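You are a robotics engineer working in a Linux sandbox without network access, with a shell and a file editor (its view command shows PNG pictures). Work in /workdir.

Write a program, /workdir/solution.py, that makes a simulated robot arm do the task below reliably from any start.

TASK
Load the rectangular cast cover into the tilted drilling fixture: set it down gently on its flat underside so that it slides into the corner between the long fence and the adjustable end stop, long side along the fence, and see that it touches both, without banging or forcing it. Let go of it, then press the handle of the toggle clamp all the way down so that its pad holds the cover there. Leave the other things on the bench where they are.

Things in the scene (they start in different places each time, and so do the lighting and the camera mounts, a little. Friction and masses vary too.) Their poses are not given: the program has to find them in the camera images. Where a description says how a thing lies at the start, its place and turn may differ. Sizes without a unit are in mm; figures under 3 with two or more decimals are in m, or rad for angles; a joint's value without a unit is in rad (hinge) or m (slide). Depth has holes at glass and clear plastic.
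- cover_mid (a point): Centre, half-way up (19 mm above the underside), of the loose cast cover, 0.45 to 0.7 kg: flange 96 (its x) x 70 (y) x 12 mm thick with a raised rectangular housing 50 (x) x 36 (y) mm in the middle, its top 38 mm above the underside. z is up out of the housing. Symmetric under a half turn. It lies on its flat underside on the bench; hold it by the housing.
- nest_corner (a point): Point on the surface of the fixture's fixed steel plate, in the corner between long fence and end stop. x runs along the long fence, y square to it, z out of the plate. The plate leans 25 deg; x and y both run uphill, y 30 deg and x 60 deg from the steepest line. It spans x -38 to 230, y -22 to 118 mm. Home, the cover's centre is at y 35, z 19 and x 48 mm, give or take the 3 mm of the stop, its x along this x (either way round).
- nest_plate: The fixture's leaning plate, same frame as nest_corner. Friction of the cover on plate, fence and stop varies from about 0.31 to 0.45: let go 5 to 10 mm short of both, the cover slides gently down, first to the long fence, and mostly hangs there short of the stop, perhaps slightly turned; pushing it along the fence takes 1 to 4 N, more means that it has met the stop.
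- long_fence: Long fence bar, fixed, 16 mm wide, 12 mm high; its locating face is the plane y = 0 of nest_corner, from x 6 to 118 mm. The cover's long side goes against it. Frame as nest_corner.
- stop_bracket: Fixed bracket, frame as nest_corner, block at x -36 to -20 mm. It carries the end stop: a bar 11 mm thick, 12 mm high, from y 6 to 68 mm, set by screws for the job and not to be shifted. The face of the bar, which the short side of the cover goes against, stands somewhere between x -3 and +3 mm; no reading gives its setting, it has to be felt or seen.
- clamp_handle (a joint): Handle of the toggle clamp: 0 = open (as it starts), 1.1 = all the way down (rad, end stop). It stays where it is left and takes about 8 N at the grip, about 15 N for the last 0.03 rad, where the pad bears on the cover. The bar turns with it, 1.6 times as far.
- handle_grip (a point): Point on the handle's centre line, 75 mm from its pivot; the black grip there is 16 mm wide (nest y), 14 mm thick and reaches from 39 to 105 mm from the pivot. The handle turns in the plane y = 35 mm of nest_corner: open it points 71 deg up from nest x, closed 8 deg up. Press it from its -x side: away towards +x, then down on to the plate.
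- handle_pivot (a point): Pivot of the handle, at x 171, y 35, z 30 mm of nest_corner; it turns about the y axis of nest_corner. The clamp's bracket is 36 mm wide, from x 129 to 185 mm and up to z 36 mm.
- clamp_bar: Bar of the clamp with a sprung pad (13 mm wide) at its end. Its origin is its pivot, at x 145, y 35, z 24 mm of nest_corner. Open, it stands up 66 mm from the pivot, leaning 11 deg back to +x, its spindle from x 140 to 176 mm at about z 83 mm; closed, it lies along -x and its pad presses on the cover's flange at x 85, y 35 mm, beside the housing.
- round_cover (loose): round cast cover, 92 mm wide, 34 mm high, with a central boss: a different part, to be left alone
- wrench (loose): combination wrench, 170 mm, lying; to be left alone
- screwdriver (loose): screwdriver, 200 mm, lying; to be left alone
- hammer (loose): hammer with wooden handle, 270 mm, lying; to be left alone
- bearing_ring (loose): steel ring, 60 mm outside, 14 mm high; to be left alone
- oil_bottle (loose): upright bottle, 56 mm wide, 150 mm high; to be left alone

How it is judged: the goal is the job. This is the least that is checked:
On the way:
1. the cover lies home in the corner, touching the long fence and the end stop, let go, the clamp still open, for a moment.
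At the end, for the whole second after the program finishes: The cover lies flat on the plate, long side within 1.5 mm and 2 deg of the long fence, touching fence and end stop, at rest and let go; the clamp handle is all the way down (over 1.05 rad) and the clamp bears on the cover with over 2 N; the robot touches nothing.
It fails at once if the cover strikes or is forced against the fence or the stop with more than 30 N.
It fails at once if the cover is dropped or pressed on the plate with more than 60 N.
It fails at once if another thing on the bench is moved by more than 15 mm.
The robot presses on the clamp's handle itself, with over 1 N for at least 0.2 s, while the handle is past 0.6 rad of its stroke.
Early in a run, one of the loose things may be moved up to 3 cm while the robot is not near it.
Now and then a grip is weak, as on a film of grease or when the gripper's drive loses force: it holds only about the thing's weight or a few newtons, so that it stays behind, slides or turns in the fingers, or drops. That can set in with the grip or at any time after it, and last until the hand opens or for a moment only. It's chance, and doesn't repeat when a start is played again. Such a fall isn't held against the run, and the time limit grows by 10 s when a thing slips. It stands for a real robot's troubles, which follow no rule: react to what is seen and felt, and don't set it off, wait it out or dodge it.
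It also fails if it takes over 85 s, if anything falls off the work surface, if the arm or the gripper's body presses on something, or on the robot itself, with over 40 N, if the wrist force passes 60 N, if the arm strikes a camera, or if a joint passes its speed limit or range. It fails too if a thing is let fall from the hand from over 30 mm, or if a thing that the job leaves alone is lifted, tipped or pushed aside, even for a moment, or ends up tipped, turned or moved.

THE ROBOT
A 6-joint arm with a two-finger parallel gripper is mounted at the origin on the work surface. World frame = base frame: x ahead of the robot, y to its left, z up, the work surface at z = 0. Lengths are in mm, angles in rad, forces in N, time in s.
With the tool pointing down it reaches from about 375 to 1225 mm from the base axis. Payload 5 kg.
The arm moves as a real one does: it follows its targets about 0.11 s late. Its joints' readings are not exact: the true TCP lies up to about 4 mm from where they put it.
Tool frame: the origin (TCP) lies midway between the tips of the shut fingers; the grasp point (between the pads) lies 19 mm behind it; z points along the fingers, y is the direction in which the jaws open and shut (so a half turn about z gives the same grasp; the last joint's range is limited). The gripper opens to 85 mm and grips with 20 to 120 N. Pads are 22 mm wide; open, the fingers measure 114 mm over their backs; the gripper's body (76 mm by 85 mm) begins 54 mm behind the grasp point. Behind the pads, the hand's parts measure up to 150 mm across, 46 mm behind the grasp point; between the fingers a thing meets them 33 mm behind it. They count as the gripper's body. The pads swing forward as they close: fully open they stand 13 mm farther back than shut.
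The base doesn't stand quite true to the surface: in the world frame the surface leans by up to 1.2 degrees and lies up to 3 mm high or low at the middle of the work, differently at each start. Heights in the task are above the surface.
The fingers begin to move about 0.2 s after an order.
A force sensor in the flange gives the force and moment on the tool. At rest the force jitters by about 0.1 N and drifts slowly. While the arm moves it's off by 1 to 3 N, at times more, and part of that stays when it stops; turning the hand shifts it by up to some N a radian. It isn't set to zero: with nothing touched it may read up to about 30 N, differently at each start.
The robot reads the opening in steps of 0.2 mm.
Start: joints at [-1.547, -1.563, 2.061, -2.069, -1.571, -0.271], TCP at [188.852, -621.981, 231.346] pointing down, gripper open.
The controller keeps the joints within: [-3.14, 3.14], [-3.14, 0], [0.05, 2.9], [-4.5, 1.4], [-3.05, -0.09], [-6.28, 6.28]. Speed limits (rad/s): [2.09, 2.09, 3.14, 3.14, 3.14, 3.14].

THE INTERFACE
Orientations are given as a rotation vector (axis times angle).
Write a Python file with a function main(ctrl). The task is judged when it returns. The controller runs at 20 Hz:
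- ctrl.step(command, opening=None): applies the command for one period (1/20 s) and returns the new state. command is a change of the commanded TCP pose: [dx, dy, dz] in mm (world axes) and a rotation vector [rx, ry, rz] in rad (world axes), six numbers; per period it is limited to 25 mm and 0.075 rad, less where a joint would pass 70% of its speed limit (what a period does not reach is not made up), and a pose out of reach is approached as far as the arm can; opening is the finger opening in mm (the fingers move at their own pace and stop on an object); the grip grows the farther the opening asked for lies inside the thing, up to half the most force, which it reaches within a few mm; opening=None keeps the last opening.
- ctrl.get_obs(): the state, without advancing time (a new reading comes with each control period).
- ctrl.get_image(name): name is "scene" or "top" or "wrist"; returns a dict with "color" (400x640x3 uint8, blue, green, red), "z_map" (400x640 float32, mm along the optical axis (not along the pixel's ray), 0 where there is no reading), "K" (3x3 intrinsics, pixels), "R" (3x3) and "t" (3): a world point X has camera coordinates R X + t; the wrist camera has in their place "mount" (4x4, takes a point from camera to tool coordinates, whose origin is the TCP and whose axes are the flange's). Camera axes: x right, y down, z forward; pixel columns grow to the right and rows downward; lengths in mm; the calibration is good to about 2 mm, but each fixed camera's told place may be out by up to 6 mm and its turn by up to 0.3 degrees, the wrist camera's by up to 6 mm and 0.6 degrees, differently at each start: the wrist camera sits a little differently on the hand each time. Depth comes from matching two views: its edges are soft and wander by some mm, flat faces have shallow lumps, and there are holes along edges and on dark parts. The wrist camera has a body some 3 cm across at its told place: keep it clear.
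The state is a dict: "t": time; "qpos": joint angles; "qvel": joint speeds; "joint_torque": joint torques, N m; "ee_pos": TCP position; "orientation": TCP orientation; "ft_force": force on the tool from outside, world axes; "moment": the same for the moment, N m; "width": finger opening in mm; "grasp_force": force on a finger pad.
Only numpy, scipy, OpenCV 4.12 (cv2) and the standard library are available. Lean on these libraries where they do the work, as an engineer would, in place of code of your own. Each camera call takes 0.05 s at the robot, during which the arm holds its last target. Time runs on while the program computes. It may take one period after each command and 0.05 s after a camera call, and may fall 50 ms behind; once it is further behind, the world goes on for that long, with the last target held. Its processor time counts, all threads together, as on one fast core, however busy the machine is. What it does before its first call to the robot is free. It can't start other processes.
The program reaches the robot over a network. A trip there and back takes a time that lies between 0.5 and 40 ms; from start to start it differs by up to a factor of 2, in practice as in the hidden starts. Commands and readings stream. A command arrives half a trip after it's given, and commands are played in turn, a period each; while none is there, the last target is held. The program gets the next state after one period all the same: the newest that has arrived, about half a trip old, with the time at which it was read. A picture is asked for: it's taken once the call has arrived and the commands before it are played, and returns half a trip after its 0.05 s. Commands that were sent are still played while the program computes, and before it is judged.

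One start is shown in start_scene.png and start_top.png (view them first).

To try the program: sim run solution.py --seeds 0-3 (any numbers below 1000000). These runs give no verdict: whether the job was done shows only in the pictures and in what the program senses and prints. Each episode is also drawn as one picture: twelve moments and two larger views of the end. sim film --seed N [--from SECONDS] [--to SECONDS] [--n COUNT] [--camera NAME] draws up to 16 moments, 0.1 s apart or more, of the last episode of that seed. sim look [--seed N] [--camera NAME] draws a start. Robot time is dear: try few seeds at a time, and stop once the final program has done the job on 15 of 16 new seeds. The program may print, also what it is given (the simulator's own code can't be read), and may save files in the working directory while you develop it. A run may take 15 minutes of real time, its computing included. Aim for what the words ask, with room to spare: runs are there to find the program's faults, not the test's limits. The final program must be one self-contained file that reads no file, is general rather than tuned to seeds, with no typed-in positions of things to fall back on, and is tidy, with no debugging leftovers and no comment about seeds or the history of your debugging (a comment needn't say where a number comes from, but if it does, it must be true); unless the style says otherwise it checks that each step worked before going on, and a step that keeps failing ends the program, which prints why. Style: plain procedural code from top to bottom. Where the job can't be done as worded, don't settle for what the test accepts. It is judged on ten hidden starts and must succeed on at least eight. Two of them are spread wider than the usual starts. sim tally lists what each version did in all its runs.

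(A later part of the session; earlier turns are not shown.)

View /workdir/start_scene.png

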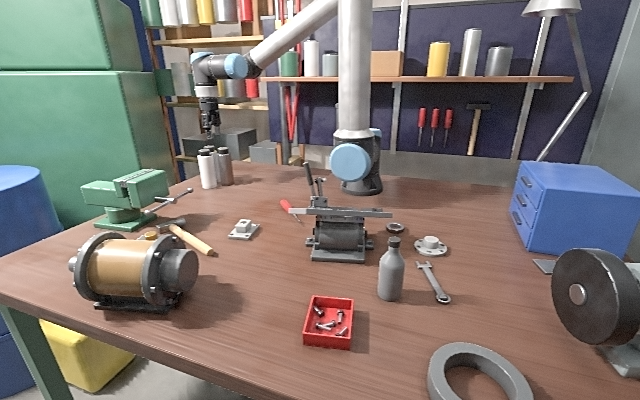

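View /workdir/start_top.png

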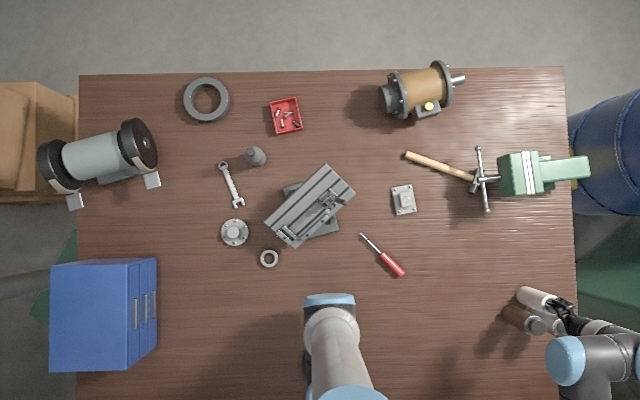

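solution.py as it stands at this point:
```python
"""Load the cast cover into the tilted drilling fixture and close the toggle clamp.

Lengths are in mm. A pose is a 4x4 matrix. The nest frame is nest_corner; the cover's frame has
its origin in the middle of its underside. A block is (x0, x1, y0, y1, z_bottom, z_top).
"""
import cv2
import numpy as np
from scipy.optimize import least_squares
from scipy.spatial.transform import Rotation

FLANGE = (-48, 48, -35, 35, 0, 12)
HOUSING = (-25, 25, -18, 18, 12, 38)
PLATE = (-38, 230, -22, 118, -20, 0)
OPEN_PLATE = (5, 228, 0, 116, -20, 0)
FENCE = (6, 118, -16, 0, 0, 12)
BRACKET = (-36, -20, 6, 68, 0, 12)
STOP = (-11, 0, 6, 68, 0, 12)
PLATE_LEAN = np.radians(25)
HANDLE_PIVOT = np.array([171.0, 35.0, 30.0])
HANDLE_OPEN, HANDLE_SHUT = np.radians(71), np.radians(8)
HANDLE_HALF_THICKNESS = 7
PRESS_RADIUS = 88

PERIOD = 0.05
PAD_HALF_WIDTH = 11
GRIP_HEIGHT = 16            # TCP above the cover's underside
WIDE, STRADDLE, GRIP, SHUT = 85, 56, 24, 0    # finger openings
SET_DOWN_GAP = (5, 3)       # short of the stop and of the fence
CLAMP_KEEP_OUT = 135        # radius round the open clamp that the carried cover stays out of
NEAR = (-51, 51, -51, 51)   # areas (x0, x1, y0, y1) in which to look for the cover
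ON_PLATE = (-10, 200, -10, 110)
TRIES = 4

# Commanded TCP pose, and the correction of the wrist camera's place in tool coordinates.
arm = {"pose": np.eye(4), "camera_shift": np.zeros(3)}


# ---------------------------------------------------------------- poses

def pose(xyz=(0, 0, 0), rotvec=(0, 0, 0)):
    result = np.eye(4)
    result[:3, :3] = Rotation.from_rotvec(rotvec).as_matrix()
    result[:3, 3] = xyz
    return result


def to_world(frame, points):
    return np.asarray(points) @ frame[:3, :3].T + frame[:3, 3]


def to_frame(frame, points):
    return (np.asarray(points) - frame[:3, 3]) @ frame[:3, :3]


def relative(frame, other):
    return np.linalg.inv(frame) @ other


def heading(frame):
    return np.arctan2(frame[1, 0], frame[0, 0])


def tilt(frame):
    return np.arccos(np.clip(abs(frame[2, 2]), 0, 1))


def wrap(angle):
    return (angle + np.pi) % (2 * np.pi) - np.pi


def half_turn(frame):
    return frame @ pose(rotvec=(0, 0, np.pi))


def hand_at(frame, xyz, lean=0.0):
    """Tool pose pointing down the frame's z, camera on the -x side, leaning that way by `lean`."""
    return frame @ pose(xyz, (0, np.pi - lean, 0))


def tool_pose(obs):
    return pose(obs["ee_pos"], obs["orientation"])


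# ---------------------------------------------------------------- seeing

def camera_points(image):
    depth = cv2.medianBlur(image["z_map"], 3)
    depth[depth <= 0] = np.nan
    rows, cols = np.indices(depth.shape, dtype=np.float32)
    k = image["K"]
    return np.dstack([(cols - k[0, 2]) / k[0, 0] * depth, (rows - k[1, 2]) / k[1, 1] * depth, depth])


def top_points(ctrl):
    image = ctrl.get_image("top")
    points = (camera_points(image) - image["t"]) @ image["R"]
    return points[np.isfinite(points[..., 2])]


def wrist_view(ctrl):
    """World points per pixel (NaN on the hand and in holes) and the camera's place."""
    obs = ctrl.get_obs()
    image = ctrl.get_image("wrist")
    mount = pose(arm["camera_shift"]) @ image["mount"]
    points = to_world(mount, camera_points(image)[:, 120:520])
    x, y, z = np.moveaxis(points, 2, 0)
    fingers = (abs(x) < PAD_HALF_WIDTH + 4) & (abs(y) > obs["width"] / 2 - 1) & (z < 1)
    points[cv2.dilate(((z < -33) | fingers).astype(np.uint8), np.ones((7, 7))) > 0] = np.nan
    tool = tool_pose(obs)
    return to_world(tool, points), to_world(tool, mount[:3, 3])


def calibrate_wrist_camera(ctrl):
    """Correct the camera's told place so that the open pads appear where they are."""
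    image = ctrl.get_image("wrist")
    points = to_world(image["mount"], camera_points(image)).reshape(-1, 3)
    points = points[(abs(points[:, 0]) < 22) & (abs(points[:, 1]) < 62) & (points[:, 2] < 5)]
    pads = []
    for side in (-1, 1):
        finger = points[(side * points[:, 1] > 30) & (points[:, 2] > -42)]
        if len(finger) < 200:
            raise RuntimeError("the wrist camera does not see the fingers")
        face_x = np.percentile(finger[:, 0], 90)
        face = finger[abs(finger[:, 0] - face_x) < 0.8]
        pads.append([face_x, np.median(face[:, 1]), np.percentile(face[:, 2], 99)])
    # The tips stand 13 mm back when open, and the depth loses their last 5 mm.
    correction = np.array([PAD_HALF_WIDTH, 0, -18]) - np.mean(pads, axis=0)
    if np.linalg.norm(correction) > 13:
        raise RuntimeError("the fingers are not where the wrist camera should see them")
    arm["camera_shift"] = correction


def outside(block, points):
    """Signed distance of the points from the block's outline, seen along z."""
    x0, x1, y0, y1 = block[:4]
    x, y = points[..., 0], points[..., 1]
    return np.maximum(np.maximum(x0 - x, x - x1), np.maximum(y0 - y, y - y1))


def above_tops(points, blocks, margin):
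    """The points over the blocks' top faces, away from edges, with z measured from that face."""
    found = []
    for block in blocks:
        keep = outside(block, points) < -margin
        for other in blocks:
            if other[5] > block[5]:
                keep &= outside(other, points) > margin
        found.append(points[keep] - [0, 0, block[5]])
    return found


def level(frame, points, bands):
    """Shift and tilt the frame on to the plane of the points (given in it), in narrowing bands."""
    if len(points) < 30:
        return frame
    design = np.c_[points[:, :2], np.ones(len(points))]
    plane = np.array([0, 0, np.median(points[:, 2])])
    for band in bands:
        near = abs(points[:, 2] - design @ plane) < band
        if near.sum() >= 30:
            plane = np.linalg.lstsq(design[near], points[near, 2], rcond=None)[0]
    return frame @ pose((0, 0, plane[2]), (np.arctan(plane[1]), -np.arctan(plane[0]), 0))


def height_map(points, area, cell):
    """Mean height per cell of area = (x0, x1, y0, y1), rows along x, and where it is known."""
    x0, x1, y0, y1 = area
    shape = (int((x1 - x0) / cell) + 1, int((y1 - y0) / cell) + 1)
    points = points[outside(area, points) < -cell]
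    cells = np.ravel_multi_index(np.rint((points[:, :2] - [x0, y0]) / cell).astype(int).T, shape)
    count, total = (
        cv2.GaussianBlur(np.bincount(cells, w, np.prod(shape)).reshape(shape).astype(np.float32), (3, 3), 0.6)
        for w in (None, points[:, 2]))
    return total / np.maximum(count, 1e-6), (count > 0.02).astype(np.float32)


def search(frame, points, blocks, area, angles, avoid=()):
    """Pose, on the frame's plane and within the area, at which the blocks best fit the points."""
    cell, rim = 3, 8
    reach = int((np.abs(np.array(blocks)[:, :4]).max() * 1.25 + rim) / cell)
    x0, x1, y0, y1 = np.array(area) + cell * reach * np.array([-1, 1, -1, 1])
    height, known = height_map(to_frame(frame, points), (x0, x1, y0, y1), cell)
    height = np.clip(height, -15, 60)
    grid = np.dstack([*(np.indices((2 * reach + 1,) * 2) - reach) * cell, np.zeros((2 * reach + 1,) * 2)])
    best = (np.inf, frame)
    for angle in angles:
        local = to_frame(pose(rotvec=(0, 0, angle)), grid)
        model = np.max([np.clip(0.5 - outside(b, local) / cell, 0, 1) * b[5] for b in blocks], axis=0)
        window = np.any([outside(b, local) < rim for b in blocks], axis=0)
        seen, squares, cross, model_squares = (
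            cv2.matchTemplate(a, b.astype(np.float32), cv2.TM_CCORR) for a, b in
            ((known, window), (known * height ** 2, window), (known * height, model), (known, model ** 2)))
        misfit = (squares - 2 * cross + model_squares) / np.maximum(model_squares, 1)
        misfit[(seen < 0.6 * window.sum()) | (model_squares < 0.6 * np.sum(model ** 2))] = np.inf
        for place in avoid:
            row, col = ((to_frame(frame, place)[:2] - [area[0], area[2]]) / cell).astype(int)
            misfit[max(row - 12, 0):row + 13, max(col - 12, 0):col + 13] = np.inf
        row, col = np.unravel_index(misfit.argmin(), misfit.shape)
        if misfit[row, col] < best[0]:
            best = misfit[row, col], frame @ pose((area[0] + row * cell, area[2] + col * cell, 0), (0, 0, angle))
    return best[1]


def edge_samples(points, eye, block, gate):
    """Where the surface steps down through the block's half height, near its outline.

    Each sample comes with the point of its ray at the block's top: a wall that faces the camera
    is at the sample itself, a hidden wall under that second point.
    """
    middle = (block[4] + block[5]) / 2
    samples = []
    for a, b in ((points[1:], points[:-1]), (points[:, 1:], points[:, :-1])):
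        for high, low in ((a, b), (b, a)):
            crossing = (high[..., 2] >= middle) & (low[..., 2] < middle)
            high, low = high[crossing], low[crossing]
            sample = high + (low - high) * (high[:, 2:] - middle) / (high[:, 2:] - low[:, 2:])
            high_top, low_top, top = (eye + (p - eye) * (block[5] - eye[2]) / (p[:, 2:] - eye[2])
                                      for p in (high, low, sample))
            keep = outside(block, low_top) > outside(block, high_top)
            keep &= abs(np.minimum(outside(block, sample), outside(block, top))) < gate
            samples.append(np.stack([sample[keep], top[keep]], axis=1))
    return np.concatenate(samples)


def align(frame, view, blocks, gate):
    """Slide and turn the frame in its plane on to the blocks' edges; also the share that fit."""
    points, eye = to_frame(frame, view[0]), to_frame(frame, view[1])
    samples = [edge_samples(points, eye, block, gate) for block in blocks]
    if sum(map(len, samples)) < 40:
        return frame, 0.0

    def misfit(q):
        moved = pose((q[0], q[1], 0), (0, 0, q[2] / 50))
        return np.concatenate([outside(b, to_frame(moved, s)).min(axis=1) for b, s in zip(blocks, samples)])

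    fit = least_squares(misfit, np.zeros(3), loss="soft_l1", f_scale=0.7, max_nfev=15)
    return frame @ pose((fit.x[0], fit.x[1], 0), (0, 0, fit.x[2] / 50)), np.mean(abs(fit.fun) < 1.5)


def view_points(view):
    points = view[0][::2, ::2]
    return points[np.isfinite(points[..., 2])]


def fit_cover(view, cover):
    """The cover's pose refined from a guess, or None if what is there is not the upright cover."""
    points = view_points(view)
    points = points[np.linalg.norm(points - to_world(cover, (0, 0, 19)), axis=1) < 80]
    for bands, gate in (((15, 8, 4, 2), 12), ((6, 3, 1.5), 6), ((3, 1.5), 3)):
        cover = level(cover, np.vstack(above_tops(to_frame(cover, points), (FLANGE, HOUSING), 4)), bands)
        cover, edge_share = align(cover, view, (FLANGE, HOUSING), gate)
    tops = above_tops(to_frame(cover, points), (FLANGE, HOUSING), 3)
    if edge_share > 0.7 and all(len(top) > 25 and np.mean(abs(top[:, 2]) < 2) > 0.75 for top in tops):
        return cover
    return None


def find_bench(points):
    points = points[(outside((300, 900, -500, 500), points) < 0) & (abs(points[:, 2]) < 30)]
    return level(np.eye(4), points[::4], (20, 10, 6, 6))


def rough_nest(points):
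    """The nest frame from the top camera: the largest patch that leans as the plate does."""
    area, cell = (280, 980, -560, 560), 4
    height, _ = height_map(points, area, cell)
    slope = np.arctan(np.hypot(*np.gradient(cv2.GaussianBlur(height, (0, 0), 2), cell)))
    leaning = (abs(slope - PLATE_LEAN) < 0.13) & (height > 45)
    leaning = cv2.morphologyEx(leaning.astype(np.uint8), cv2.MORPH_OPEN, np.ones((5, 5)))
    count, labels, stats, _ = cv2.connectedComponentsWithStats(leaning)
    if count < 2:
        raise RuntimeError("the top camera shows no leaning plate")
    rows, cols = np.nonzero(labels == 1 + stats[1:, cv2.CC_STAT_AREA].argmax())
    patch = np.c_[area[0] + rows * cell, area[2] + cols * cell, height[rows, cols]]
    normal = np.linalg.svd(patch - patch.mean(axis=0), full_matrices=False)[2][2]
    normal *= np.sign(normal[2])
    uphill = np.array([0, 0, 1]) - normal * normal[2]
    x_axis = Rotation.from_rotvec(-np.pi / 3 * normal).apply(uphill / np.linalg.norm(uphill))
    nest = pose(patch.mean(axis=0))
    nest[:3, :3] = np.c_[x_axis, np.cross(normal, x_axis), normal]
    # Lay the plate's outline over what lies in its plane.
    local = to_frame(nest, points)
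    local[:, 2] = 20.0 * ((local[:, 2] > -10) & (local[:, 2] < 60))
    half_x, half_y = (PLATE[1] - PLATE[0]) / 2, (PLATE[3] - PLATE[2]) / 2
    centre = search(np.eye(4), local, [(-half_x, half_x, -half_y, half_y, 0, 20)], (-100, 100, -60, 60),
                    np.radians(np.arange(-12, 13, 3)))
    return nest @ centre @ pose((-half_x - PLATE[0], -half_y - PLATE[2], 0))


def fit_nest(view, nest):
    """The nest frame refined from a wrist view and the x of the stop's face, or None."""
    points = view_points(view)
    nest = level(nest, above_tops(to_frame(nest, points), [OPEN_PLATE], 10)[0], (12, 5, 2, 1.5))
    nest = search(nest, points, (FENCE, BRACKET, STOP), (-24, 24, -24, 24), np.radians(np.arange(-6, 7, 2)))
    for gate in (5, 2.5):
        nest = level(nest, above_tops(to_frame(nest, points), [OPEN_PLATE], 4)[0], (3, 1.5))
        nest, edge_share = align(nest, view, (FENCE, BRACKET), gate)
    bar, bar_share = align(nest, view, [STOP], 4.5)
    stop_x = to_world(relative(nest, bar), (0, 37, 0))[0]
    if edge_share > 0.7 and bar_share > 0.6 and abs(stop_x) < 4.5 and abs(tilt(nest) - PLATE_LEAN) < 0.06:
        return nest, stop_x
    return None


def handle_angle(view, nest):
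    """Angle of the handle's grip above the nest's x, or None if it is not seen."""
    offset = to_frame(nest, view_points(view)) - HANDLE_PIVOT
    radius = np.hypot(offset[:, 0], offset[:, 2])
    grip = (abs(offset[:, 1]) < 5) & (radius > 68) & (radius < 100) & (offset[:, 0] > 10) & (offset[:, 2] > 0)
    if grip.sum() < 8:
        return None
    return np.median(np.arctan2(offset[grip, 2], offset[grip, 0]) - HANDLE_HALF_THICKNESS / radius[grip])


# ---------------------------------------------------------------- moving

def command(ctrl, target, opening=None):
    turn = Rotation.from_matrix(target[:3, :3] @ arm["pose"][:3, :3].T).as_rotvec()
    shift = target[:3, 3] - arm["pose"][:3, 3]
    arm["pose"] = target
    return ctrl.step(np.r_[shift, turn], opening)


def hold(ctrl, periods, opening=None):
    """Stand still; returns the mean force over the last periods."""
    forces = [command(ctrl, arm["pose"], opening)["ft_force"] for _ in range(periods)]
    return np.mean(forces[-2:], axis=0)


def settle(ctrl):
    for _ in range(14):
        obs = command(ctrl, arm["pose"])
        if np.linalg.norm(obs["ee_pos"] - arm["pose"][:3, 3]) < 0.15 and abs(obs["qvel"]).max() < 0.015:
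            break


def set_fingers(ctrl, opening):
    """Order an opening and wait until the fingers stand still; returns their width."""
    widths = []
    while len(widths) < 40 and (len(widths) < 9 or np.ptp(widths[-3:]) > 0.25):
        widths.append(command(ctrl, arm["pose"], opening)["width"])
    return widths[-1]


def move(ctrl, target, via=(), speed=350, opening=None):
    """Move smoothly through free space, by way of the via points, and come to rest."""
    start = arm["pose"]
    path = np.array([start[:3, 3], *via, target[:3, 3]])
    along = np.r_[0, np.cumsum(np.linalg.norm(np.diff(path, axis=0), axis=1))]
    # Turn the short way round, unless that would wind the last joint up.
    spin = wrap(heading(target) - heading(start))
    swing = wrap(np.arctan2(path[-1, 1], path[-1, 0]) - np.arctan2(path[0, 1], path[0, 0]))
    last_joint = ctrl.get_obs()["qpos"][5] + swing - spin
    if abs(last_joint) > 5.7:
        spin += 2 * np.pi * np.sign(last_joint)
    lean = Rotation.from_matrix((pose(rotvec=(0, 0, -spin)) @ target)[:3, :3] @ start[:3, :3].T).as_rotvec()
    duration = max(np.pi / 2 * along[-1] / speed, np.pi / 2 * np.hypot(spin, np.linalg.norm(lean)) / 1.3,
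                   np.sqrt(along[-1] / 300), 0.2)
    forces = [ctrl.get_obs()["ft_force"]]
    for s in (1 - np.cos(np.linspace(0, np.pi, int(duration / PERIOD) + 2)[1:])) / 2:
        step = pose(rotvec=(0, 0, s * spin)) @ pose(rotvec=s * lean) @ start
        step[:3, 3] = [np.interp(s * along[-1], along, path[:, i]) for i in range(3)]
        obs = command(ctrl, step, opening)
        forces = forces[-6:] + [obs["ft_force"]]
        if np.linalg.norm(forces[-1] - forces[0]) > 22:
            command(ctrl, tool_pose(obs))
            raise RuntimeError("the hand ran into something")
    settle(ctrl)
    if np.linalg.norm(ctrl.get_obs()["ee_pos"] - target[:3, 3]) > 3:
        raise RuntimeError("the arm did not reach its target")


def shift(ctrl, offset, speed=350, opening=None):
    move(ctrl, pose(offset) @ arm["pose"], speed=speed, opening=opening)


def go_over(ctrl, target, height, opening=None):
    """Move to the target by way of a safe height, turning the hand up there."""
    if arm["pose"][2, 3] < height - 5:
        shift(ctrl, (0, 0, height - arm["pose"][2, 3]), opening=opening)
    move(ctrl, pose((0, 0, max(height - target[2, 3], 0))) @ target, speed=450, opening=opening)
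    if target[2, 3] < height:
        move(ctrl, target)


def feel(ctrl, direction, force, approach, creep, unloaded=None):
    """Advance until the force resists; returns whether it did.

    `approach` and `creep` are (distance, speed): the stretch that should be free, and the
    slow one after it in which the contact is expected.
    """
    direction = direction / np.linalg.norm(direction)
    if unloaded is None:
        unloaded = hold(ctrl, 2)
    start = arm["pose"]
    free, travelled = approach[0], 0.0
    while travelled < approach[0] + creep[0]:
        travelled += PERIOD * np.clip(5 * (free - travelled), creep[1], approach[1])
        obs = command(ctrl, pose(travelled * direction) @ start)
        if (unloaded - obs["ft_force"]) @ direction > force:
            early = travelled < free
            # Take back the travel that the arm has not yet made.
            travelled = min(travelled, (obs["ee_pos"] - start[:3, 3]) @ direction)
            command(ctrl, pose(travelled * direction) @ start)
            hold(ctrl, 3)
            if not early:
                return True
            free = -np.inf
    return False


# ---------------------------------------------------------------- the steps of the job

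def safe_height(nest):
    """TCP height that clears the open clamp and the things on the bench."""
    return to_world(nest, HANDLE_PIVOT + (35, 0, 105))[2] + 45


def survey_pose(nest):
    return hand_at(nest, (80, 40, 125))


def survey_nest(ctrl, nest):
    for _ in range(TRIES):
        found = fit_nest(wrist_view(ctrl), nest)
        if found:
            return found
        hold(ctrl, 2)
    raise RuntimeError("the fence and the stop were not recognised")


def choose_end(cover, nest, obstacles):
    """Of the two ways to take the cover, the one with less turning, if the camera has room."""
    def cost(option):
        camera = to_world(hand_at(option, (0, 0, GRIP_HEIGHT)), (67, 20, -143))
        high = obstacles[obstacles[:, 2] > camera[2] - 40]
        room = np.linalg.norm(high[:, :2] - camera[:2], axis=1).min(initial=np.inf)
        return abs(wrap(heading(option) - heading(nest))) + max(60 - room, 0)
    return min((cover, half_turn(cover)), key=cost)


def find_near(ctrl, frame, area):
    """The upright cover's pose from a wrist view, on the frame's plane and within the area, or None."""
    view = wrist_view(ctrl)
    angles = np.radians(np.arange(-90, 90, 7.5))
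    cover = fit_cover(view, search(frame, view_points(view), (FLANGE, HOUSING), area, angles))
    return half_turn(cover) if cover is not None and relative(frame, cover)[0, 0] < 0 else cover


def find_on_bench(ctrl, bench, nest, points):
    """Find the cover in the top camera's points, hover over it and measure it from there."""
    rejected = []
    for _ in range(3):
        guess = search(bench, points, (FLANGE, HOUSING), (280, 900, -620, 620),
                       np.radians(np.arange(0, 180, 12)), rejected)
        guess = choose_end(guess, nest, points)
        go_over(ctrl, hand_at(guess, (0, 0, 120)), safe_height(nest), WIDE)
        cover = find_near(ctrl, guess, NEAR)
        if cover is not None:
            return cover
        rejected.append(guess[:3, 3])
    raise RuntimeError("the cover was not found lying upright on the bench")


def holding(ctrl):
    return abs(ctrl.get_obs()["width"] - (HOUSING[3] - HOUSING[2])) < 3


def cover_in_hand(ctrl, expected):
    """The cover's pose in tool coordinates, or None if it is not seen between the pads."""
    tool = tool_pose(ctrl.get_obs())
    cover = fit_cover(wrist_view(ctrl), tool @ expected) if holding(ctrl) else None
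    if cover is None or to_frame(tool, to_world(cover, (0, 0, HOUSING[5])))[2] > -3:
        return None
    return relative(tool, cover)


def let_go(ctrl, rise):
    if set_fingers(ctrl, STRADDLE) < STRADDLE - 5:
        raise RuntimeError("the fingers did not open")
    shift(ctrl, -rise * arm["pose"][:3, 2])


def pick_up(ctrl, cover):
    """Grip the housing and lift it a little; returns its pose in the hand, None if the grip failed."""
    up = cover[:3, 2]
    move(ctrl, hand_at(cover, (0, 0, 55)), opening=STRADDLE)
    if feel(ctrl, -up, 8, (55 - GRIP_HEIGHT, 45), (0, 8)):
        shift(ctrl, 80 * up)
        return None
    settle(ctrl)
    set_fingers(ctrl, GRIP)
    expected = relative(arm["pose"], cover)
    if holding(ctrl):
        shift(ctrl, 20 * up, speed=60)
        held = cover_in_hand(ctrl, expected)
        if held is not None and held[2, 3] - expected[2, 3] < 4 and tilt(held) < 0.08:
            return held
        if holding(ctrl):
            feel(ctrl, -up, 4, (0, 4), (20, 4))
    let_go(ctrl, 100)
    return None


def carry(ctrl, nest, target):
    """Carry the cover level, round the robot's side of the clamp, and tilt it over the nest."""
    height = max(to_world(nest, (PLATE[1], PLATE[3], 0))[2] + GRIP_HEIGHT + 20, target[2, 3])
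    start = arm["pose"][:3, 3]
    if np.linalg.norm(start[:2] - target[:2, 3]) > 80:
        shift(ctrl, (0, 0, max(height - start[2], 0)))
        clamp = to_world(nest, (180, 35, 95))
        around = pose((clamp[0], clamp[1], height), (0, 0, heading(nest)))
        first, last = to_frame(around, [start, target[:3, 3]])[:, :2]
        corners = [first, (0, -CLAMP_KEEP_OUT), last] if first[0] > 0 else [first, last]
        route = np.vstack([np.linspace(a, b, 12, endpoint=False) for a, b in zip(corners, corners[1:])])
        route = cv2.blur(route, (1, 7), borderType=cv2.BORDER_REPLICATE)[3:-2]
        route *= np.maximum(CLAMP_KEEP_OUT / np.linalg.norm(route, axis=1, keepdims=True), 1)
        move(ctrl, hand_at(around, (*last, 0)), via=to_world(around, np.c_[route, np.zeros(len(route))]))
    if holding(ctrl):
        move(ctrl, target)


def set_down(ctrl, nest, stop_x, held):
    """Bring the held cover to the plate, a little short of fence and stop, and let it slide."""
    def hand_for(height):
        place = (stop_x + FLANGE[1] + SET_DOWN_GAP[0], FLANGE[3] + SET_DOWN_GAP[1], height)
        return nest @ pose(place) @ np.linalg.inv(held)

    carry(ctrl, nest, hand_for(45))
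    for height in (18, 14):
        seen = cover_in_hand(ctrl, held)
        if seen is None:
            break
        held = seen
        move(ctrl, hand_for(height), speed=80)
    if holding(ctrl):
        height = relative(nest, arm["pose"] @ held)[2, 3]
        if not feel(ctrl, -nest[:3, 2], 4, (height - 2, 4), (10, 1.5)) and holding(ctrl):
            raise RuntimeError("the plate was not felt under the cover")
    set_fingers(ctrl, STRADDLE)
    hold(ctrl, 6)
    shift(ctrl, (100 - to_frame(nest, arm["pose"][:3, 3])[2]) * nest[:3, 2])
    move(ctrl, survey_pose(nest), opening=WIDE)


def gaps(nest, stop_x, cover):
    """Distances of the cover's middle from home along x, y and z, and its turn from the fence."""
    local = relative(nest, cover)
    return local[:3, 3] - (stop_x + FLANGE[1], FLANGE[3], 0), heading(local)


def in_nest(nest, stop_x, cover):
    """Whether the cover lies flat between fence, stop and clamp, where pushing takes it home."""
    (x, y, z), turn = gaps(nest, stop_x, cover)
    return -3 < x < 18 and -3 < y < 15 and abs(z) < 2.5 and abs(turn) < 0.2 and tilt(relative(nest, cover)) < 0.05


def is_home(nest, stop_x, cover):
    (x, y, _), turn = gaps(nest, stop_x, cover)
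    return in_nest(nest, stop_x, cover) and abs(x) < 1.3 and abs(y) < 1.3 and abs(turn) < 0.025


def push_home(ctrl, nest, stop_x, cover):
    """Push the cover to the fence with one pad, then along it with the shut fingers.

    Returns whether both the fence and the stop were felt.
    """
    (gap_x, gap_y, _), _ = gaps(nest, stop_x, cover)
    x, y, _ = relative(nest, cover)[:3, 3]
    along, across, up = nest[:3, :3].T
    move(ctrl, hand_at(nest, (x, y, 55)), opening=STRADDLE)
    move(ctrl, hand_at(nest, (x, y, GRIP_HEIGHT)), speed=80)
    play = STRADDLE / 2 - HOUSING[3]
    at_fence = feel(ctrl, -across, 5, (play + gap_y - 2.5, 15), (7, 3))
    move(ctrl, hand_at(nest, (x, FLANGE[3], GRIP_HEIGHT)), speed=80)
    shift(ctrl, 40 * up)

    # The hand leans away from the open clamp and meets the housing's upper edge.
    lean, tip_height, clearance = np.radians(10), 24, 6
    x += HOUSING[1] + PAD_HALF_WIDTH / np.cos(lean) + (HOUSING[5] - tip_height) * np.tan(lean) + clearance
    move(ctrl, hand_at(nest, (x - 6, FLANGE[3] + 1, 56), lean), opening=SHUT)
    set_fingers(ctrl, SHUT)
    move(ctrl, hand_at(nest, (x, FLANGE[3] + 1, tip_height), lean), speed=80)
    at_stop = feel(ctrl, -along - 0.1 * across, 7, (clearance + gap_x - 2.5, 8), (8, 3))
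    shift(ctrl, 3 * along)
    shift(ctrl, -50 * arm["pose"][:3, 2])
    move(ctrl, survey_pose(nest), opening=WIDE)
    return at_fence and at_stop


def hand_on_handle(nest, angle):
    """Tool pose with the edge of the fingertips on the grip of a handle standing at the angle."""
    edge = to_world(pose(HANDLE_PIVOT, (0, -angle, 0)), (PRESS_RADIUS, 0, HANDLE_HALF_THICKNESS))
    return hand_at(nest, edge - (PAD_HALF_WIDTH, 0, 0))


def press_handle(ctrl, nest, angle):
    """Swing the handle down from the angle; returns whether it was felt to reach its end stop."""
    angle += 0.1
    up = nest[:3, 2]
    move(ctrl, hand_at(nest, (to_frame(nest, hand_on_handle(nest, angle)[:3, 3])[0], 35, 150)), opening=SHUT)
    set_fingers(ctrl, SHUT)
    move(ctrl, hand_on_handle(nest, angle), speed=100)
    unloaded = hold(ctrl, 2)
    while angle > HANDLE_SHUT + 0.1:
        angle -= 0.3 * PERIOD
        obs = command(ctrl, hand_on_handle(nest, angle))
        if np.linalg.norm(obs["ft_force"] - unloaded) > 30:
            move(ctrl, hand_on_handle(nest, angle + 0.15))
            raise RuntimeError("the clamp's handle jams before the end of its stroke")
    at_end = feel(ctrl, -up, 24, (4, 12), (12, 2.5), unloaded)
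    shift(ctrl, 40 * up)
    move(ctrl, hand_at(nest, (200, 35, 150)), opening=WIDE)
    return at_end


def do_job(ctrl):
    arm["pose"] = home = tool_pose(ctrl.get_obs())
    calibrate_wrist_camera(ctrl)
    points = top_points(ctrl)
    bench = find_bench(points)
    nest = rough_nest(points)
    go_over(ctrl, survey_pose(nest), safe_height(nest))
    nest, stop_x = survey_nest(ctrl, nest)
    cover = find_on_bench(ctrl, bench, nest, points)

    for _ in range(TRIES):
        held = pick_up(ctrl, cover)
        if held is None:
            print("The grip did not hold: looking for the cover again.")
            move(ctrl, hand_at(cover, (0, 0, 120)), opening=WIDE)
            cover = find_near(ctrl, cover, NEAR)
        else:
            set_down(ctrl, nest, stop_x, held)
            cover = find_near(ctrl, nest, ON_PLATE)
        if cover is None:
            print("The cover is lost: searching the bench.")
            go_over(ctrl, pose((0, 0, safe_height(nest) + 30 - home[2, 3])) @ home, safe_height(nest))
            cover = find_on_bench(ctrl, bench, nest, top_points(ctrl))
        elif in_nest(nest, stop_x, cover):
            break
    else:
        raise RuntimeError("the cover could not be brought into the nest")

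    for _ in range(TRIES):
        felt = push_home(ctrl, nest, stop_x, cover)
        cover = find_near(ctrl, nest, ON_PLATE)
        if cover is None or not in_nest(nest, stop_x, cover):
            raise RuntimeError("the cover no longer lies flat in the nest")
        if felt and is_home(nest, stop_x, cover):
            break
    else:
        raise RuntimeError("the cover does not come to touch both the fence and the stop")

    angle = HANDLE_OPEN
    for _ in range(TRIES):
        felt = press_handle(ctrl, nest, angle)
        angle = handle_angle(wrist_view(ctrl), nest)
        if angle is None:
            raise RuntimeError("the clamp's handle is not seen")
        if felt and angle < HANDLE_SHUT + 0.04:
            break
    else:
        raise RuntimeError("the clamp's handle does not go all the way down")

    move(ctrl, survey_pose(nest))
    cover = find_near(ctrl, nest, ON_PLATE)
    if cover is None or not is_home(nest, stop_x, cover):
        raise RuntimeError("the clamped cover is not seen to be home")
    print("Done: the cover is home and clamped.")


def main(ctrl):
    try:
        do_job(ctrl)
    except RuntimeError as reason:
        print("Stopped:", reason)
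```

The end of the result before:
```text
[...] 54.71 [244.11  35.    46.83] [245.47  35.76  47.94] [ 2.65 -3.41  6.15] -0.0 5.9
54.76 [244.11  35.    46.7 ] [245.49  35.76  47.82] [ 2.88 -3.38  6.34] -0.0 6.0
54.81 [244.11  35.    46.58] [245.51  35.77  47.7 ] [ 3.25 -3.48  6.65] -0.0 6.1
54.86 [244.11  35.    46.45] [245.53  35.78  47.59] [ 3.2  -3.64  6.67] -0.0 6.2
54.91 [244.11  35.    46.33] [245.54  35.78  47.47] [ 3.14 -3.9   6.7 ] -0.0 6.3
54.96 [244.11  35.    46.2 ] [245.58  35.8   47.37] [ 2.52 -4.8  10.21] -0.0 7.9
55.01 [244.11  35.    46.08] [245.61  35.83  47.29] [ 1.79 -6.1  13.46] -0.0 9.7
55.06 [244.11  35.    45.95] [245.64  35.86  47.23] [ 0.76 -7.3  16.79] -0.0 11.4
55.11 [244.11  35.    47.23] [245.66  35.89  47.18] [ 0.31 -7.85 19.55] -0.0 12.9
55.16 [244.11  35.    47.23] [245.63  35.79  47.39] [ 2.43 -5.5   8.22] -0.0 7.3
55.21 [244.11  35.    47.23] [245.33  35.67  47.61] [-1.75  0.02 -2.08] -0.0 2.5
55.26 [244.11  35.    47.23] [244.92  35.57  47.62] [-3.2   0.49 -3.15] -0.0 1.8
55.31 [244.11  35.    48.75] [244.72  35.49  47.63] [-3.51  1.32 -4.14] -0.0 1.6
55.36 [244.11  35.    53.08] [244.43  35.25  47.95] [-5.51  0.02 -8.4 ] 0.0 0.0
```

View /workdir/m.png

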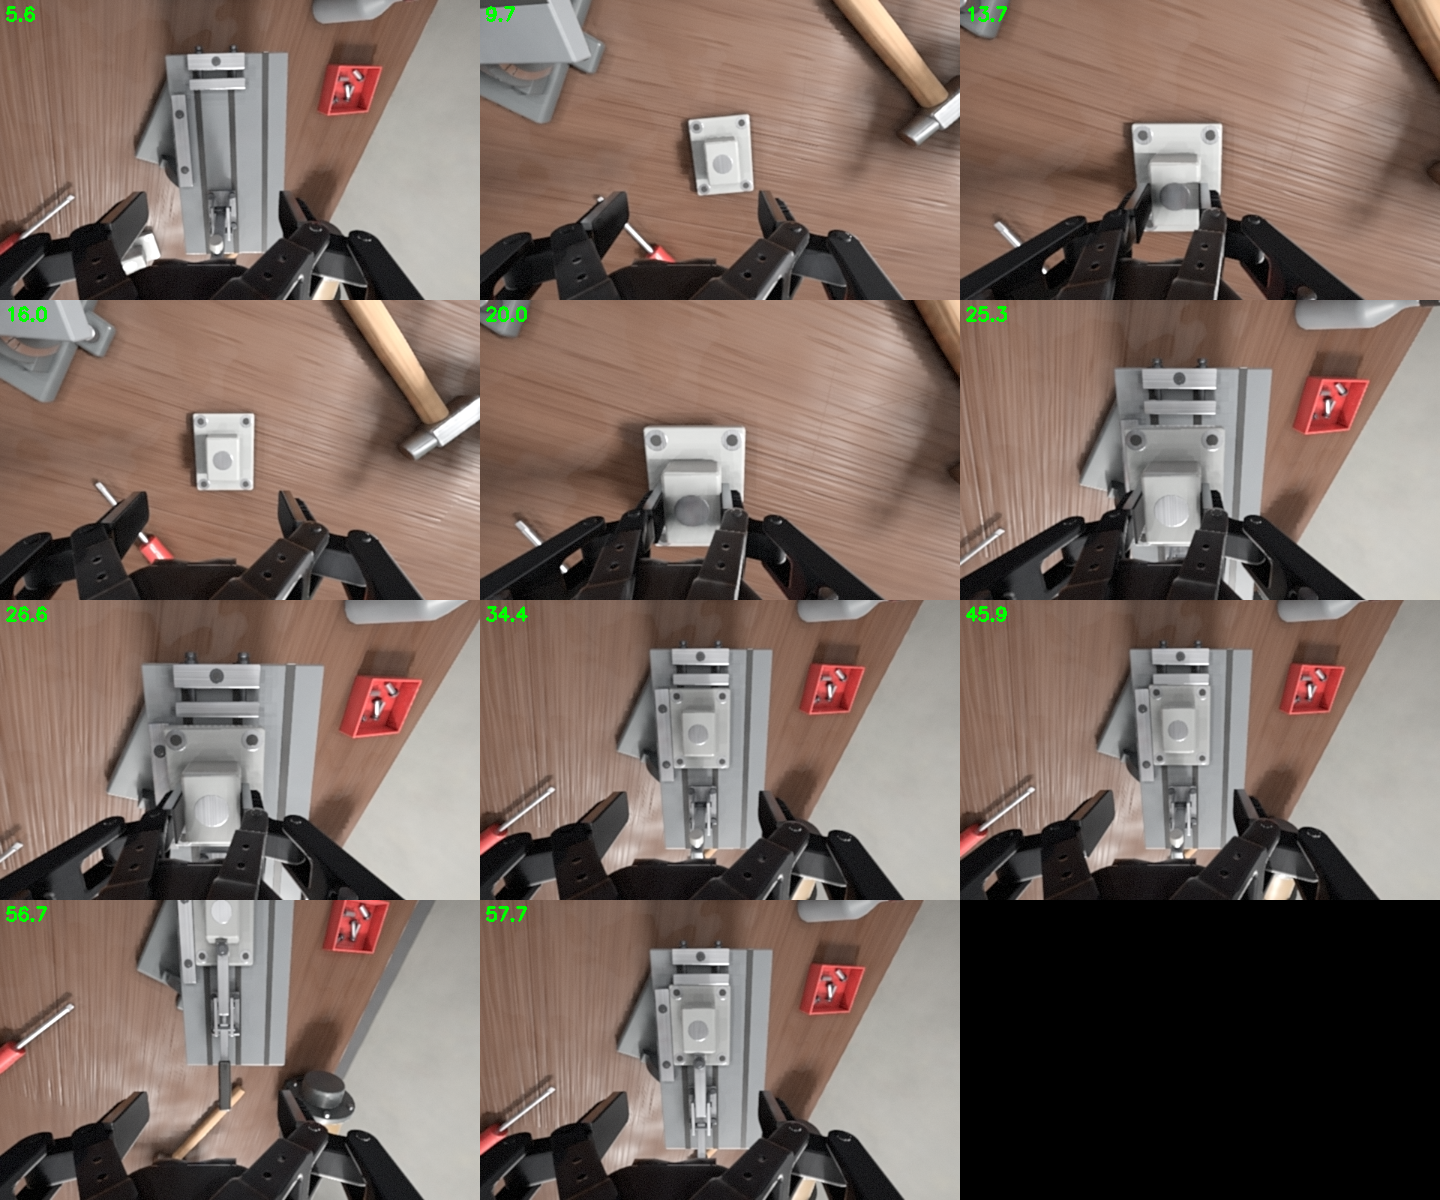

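```bash
cd /workdir; cat > t2.py <<'E'
import pickle,glob,numpy as np,cv2
from solution import *
class C:
    def __init__(s,D): s.D=D
    def get_image(s,n): return s.D[n]
np.set_printoptions(precision=0,suppress=True)
ims=[]
for k,f in enumerate(sorted(glob.glob('d/s_*.pkl'))):
    D=pickle.load(open(f,'rb'));c=C(D);P=top_points(c);b=find_bench(P);rej=[];row=[]
    for i in range(3):
        g=search(b,P,(FLANGE,HOUSING),(280,900,-620,620),np.radians(np.arange(0,180,12)),rej);rej.append(g[:3,3])
        h,kn=height_map(to_frame(g,P),(-75,75,-60,60),3);h[kn==0]=0
        row.append(cv2.resize(cv2.applyColorMap(np.clip((h+5)*5,0,255).astype(np.uint8),cv2.COLORMAP_TURBO),None,fx=3,fy=3,interpolation=0))
    ims.append(np.hstack(row))
cv2.imwrite('m.png',np.vstack([np.hstack(ims[i:i+4]) for i in range(0,20,4)]))
E
python3 t2.py
sed -i 's/(HOUSING\[3\] - HOUSING\[2\])) < 3/(HOUSING[3] - HOUSING[2])) < 5/' solution.py
cat solution.py dbg_tail.py > dbg.py; sim run dbg.py --seeds 1-4 | cut -c1-150
```

View /workdir/m.png

```text
seed 1: ran (53.33 s, 0.1 s of it while the program computed)
  peaks (forces smoothed over 0.04 s; joint_speed as a share of its limit): {'wrist_N': 26.37, 'joint_speed': 0.51}
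  printed:
      5.1 survey_nest [567.71   2.65  81.67] rot[ 21.03 -11.88 -46.94] | 2.6852938955017436 
      9.0 find_near [ 476.   -515.97    3.91] rot[  -0.5    -0.9  -125.09] 
     11.0 feel False trav 38.4 of 39.0 peak 0.3 |F| 1.5 last [-1.1 -0.7 -0.5 -0.8 -0.6 -0.4 -0.6 -0.3 -0.5]
     13.0 cover_in_hand [-0.19  0.41 16.62] rot[ 179.72   -0.07 -179.81] 
     18.9 carry None 
     18.9 cover_in_hand [ 0.06 -0.   16.58] rot[ 179.78   -0.13 -179.44] 
     20.2 cover_in_hand [ 0.08 -0.14 16.57] rot[ 179.76   -0.13 -179.24] 
     26.3 feel True trav 14.3 of 12.0 peak 9.4 |F| 10.0 last [-0.6 -0.8 -0.7  3.2  5.9  8.4  9.3  9.3  9.4]
     28.5 find_near  GAPS [ 2.98 -0.52 -0.08] 0.09deg
     32.3 feel True trav 9.3 of 7.0 peak 6.1 |F| 6.3 last [-0.3 -0.4  2.4  4.   5.4  6.1  4.2  3.2  3. ]
     38.1 feel True trav 9.5 of 6.5 peak 7.4 |F| 7.5 last [4.8 5.6 6.2 6.7 7.2 7.4 5.3 4.  3.7]
     40.0 find_near  GAPS [-0.73 -0.34 -0.06] -0.25deg
     49.6 feel True trav 11.1 of 4.0 peak 18.9 |F| 19.1 last [ 7.9 10.7 13.4 15.7 18.2 18.9  2.9 -3.2 -3.5]
     51.1 handle_angle 0.13288447259207442 
     52.0 find_near  GAPS [-0.42 -0.31 -0.03] -0.15deg
    Done: the cover is home and clamped.
    /workdir/d/r_1854791003.pkl [3.08 2.68 2.18]
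seed 2: ran (53.41 s, 0.07 s of it while the program computed)
  peaks (forces smoothed over 0.04 s; joint_speed as a share of its limit): {'wrist_N': 30.36, 'joint_speed': 0.62}
  printed:
      5.6 survey_nest [609.73  48.45  82.31] rot[ 22.74 -11.53 -76.88] | -2.7451982982416476 
      9.5 find_near [ 434.94 -337.19   -4.34] rot[  -0.22    0.34 -161.55] 
     11.6 feel False trav 38.4 of 39.0 peak 0.9 |F| 1.2 last [ 0.1  0.2  0.9 -0.  -0.   0.4  0.3 -0.  -0.5]
     13.5 cover_in_hand [-0.36  0.13 16.54] rot[-179.91   -0.13 -179.32] 
     19.0 carry None 
     19.0 cover_in_hand [-0.23 -0.02 16.54] rot[-179.88   -0.18 -179.14] 
     20.3 cover_in_hand [-0.22 -0.01 16.55] rot[-179.91   -0.17 -179.29] 
     26.3 feel True trav 14.2 of 12.0 peak 10.6 |F| 11.4 last [ 0.2  0.   0.7  3.8  7.6  9.5 10.1 10.6 10.2]
     28.6 find_near  GAPS [ 3.04 -0.03  0.  ] 0.80deg
     32.9 feel True trav 11.0 of 7.5 peak 5.6 |F| 6.0 last [1.7 2.5 3.5 4.5 5.1 5.6 3.3 2.4 2.3]
     38.6 feel True trav 9.4 of 6.5 peak 8.6 |F| 8.7 last [4.1 5.2 6.2 6.9 8.3 8.6 5.9 4.7 4. ]
     40.5 find_near  GAPS [-0.62 -0.34 -0.02] 0.06deg
     49.7 feel True trav 10.3 of 4.0 peak 20.7 |F| 21.7 last [ 7.3 10.8 13.7 16.2 19.4 20.7  7.  -2.  -3.7]
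     51.2 handle_angle 0.1341338961292181 
     52.1 find_near  GAPS [-0.78 -0.43  0.03] -0.04deg
    Done: the cover is home and clamped.
    /workdir/d/r_1853889033.pkl [ 5.13 -2.08  0.29]
seed 3: ran (53.09 s, 0.07 s of it while the program computed)
  peaks (forces smoothed over 0.04 s; joint_speed as a share of its limit): {'wrist_N': 29.5, 'joint_speed': 0.55}
  printed:
      5.4 survey_nest [423.1  114.16  77.11] rot[ 22.88 -12.82 -59.97] | 0.9861339182139589 
      9.1 find_near [ 450.06 -344.19   -5.11] rot[   0.85    0.21 -104.53] 
     11.1 feel False trav 38.4 of 39.0 peak 0.3 |F| 1.3 last [-1.  -0.8  0.  -0.1  0.2 -0.3 -0.1 -0.5 -0.3]
     13.1 cover_in_hand [ 0.28 -0.29 16.44] rot[ 179.95    0.05 -179.25] 
     18.8 carry None 
     18.9 cover_in_hand [ 0.33 -0.35 16.41] rot[ 179.91   -0.03 -179.09] 
     20.2 cover_in_hand [ 0.35 -0.38 16.42] rot[ 179.94   -0.04 -179.16] 
     26.2 feel True trav 14.3 of 12.0 peak 12.5 |F| 13.1 last [ 0.6  0.7  0.6  1.6  6.  10.1 12.2 12.5 12.4]
     28.5 find_near  GAPS [ 3.59 -0.18  0.04] 0.04deg
     32.1 feel True trav 9.1 of 7.3 peak 6.7 |F| 7.1 last [1.  0.6 3.1 4.6 5.9 6.7 4.8 3.1 2.4]
     38.0 feel True trav 10.3 of 7.1 peak 7.0 |F| 7.1 last [3.1 4.1 5.3 6.1 7.  7.  5.1 4.1 3.3]
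     39.9 find_near  GAPS [-0.68 -0.26  0.07] -0.26deg
     49.4 feel True trav 11.2 of 4.0 peak 22.9 |F| 23.5 last [ 6.5  9.9 13.6 17.3 20.9 22.9  8.5 -0.4 -1.5]
     50.9 handle_angle 0.1305215627105531 
     51.8 find_near  GAPS [-0.58 -0.23  0.07] 0.00deg
    Done: the cover is home and clamped.
    /workdir/d/r_1850076957.pkl [ 0.37 -1.72  3.68]
seed 4: ran (53.38 s, 0.05 s of it while the program computed)
  peaks (forces smoothed over 0.04 s; joint_speed as a share of its limit): {'wrist_N': 27.75, 'joint_speed': 0.59}
  printed:
      5.6 survey_nest [554.56  17.05  85.3 ] rot[ 21.14 -12.72 -76.51] | -2.004995734878023 
      9.0 find_near [ 610.7  -370.53    6.02] rot[  -0.48   -0.79 -116.91] 
     11.0 feel False trav 38.4 of 39.0 peak 0.9 |F| 1.3 last [ 0.1 -0.2 -0.3 -0.3 -0.1  0.2  0.5  0.4  0.4]
     13.0 cover_in_hand [-0.07  0.26 16.47] rot[ 179.95    0.15 -179.73] 
     18.6 carry None 
     18.7 cover_in_hand [-0.1   0.15 16.43] rot[ 179.97    0.11 -179.9 ] 
     20.0 cover_in_hand [-0.17  0.11 16.44] rot[ 179.94    0.11 -179.82] 
     26.0 feel True trav 14.2 of 12.0 peak 13.4 |F| 14.4 last [-0.  -0.   1.1  2.8  7.4 11.8 13.2 13.4 13.1]
     28.2 find_near  GAPS [ 3.73 -0.31  0.05] -0.15deg
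     32.2 feel True trav 9.6 of 7.2 peak 6.4 |F| 7.1 last [1.3 3.  4.  4.8 5.9 6.4 3.9 2.6 1.7]
     38.2 feel True trav 10.7 of 7.2 peak 7.4 |F| 7.6 last [3.  4.2 5.4 6.2 7.4 7.4 5.5 4.2 3.5]
     40.1 find_near  GAPS [-0.4  -0.24  0.05] -0.06deg
     49.7 feel True trav 11.4 of 4.0 peak 19.2 |F| 19.7 last [ 6.3  8.8 11.9 15.2 18.1 19.2  5.8 -2.6 -3.8]
     51.2 handle_angle 0.13146789306187706 
     52.1 find_near  GAPS [-0.41 -0.22  0.09] 0.26deg
    Done: the cover is home and clamped.
    /workdir/d/r_1854522469.pkl [-0.46 -1.34 -3.6 ]
seed 1 drawn, picture: /workdir/pics/film_30_1.png
seed 2 drawn, picture: /workdir/pics/film_30_2.png
seed 3 drawn, picture: /workdir/pics/film_30_3.png
seed 4 drawn, picture: /workdir/pics/film_30_4.png
4 run
```

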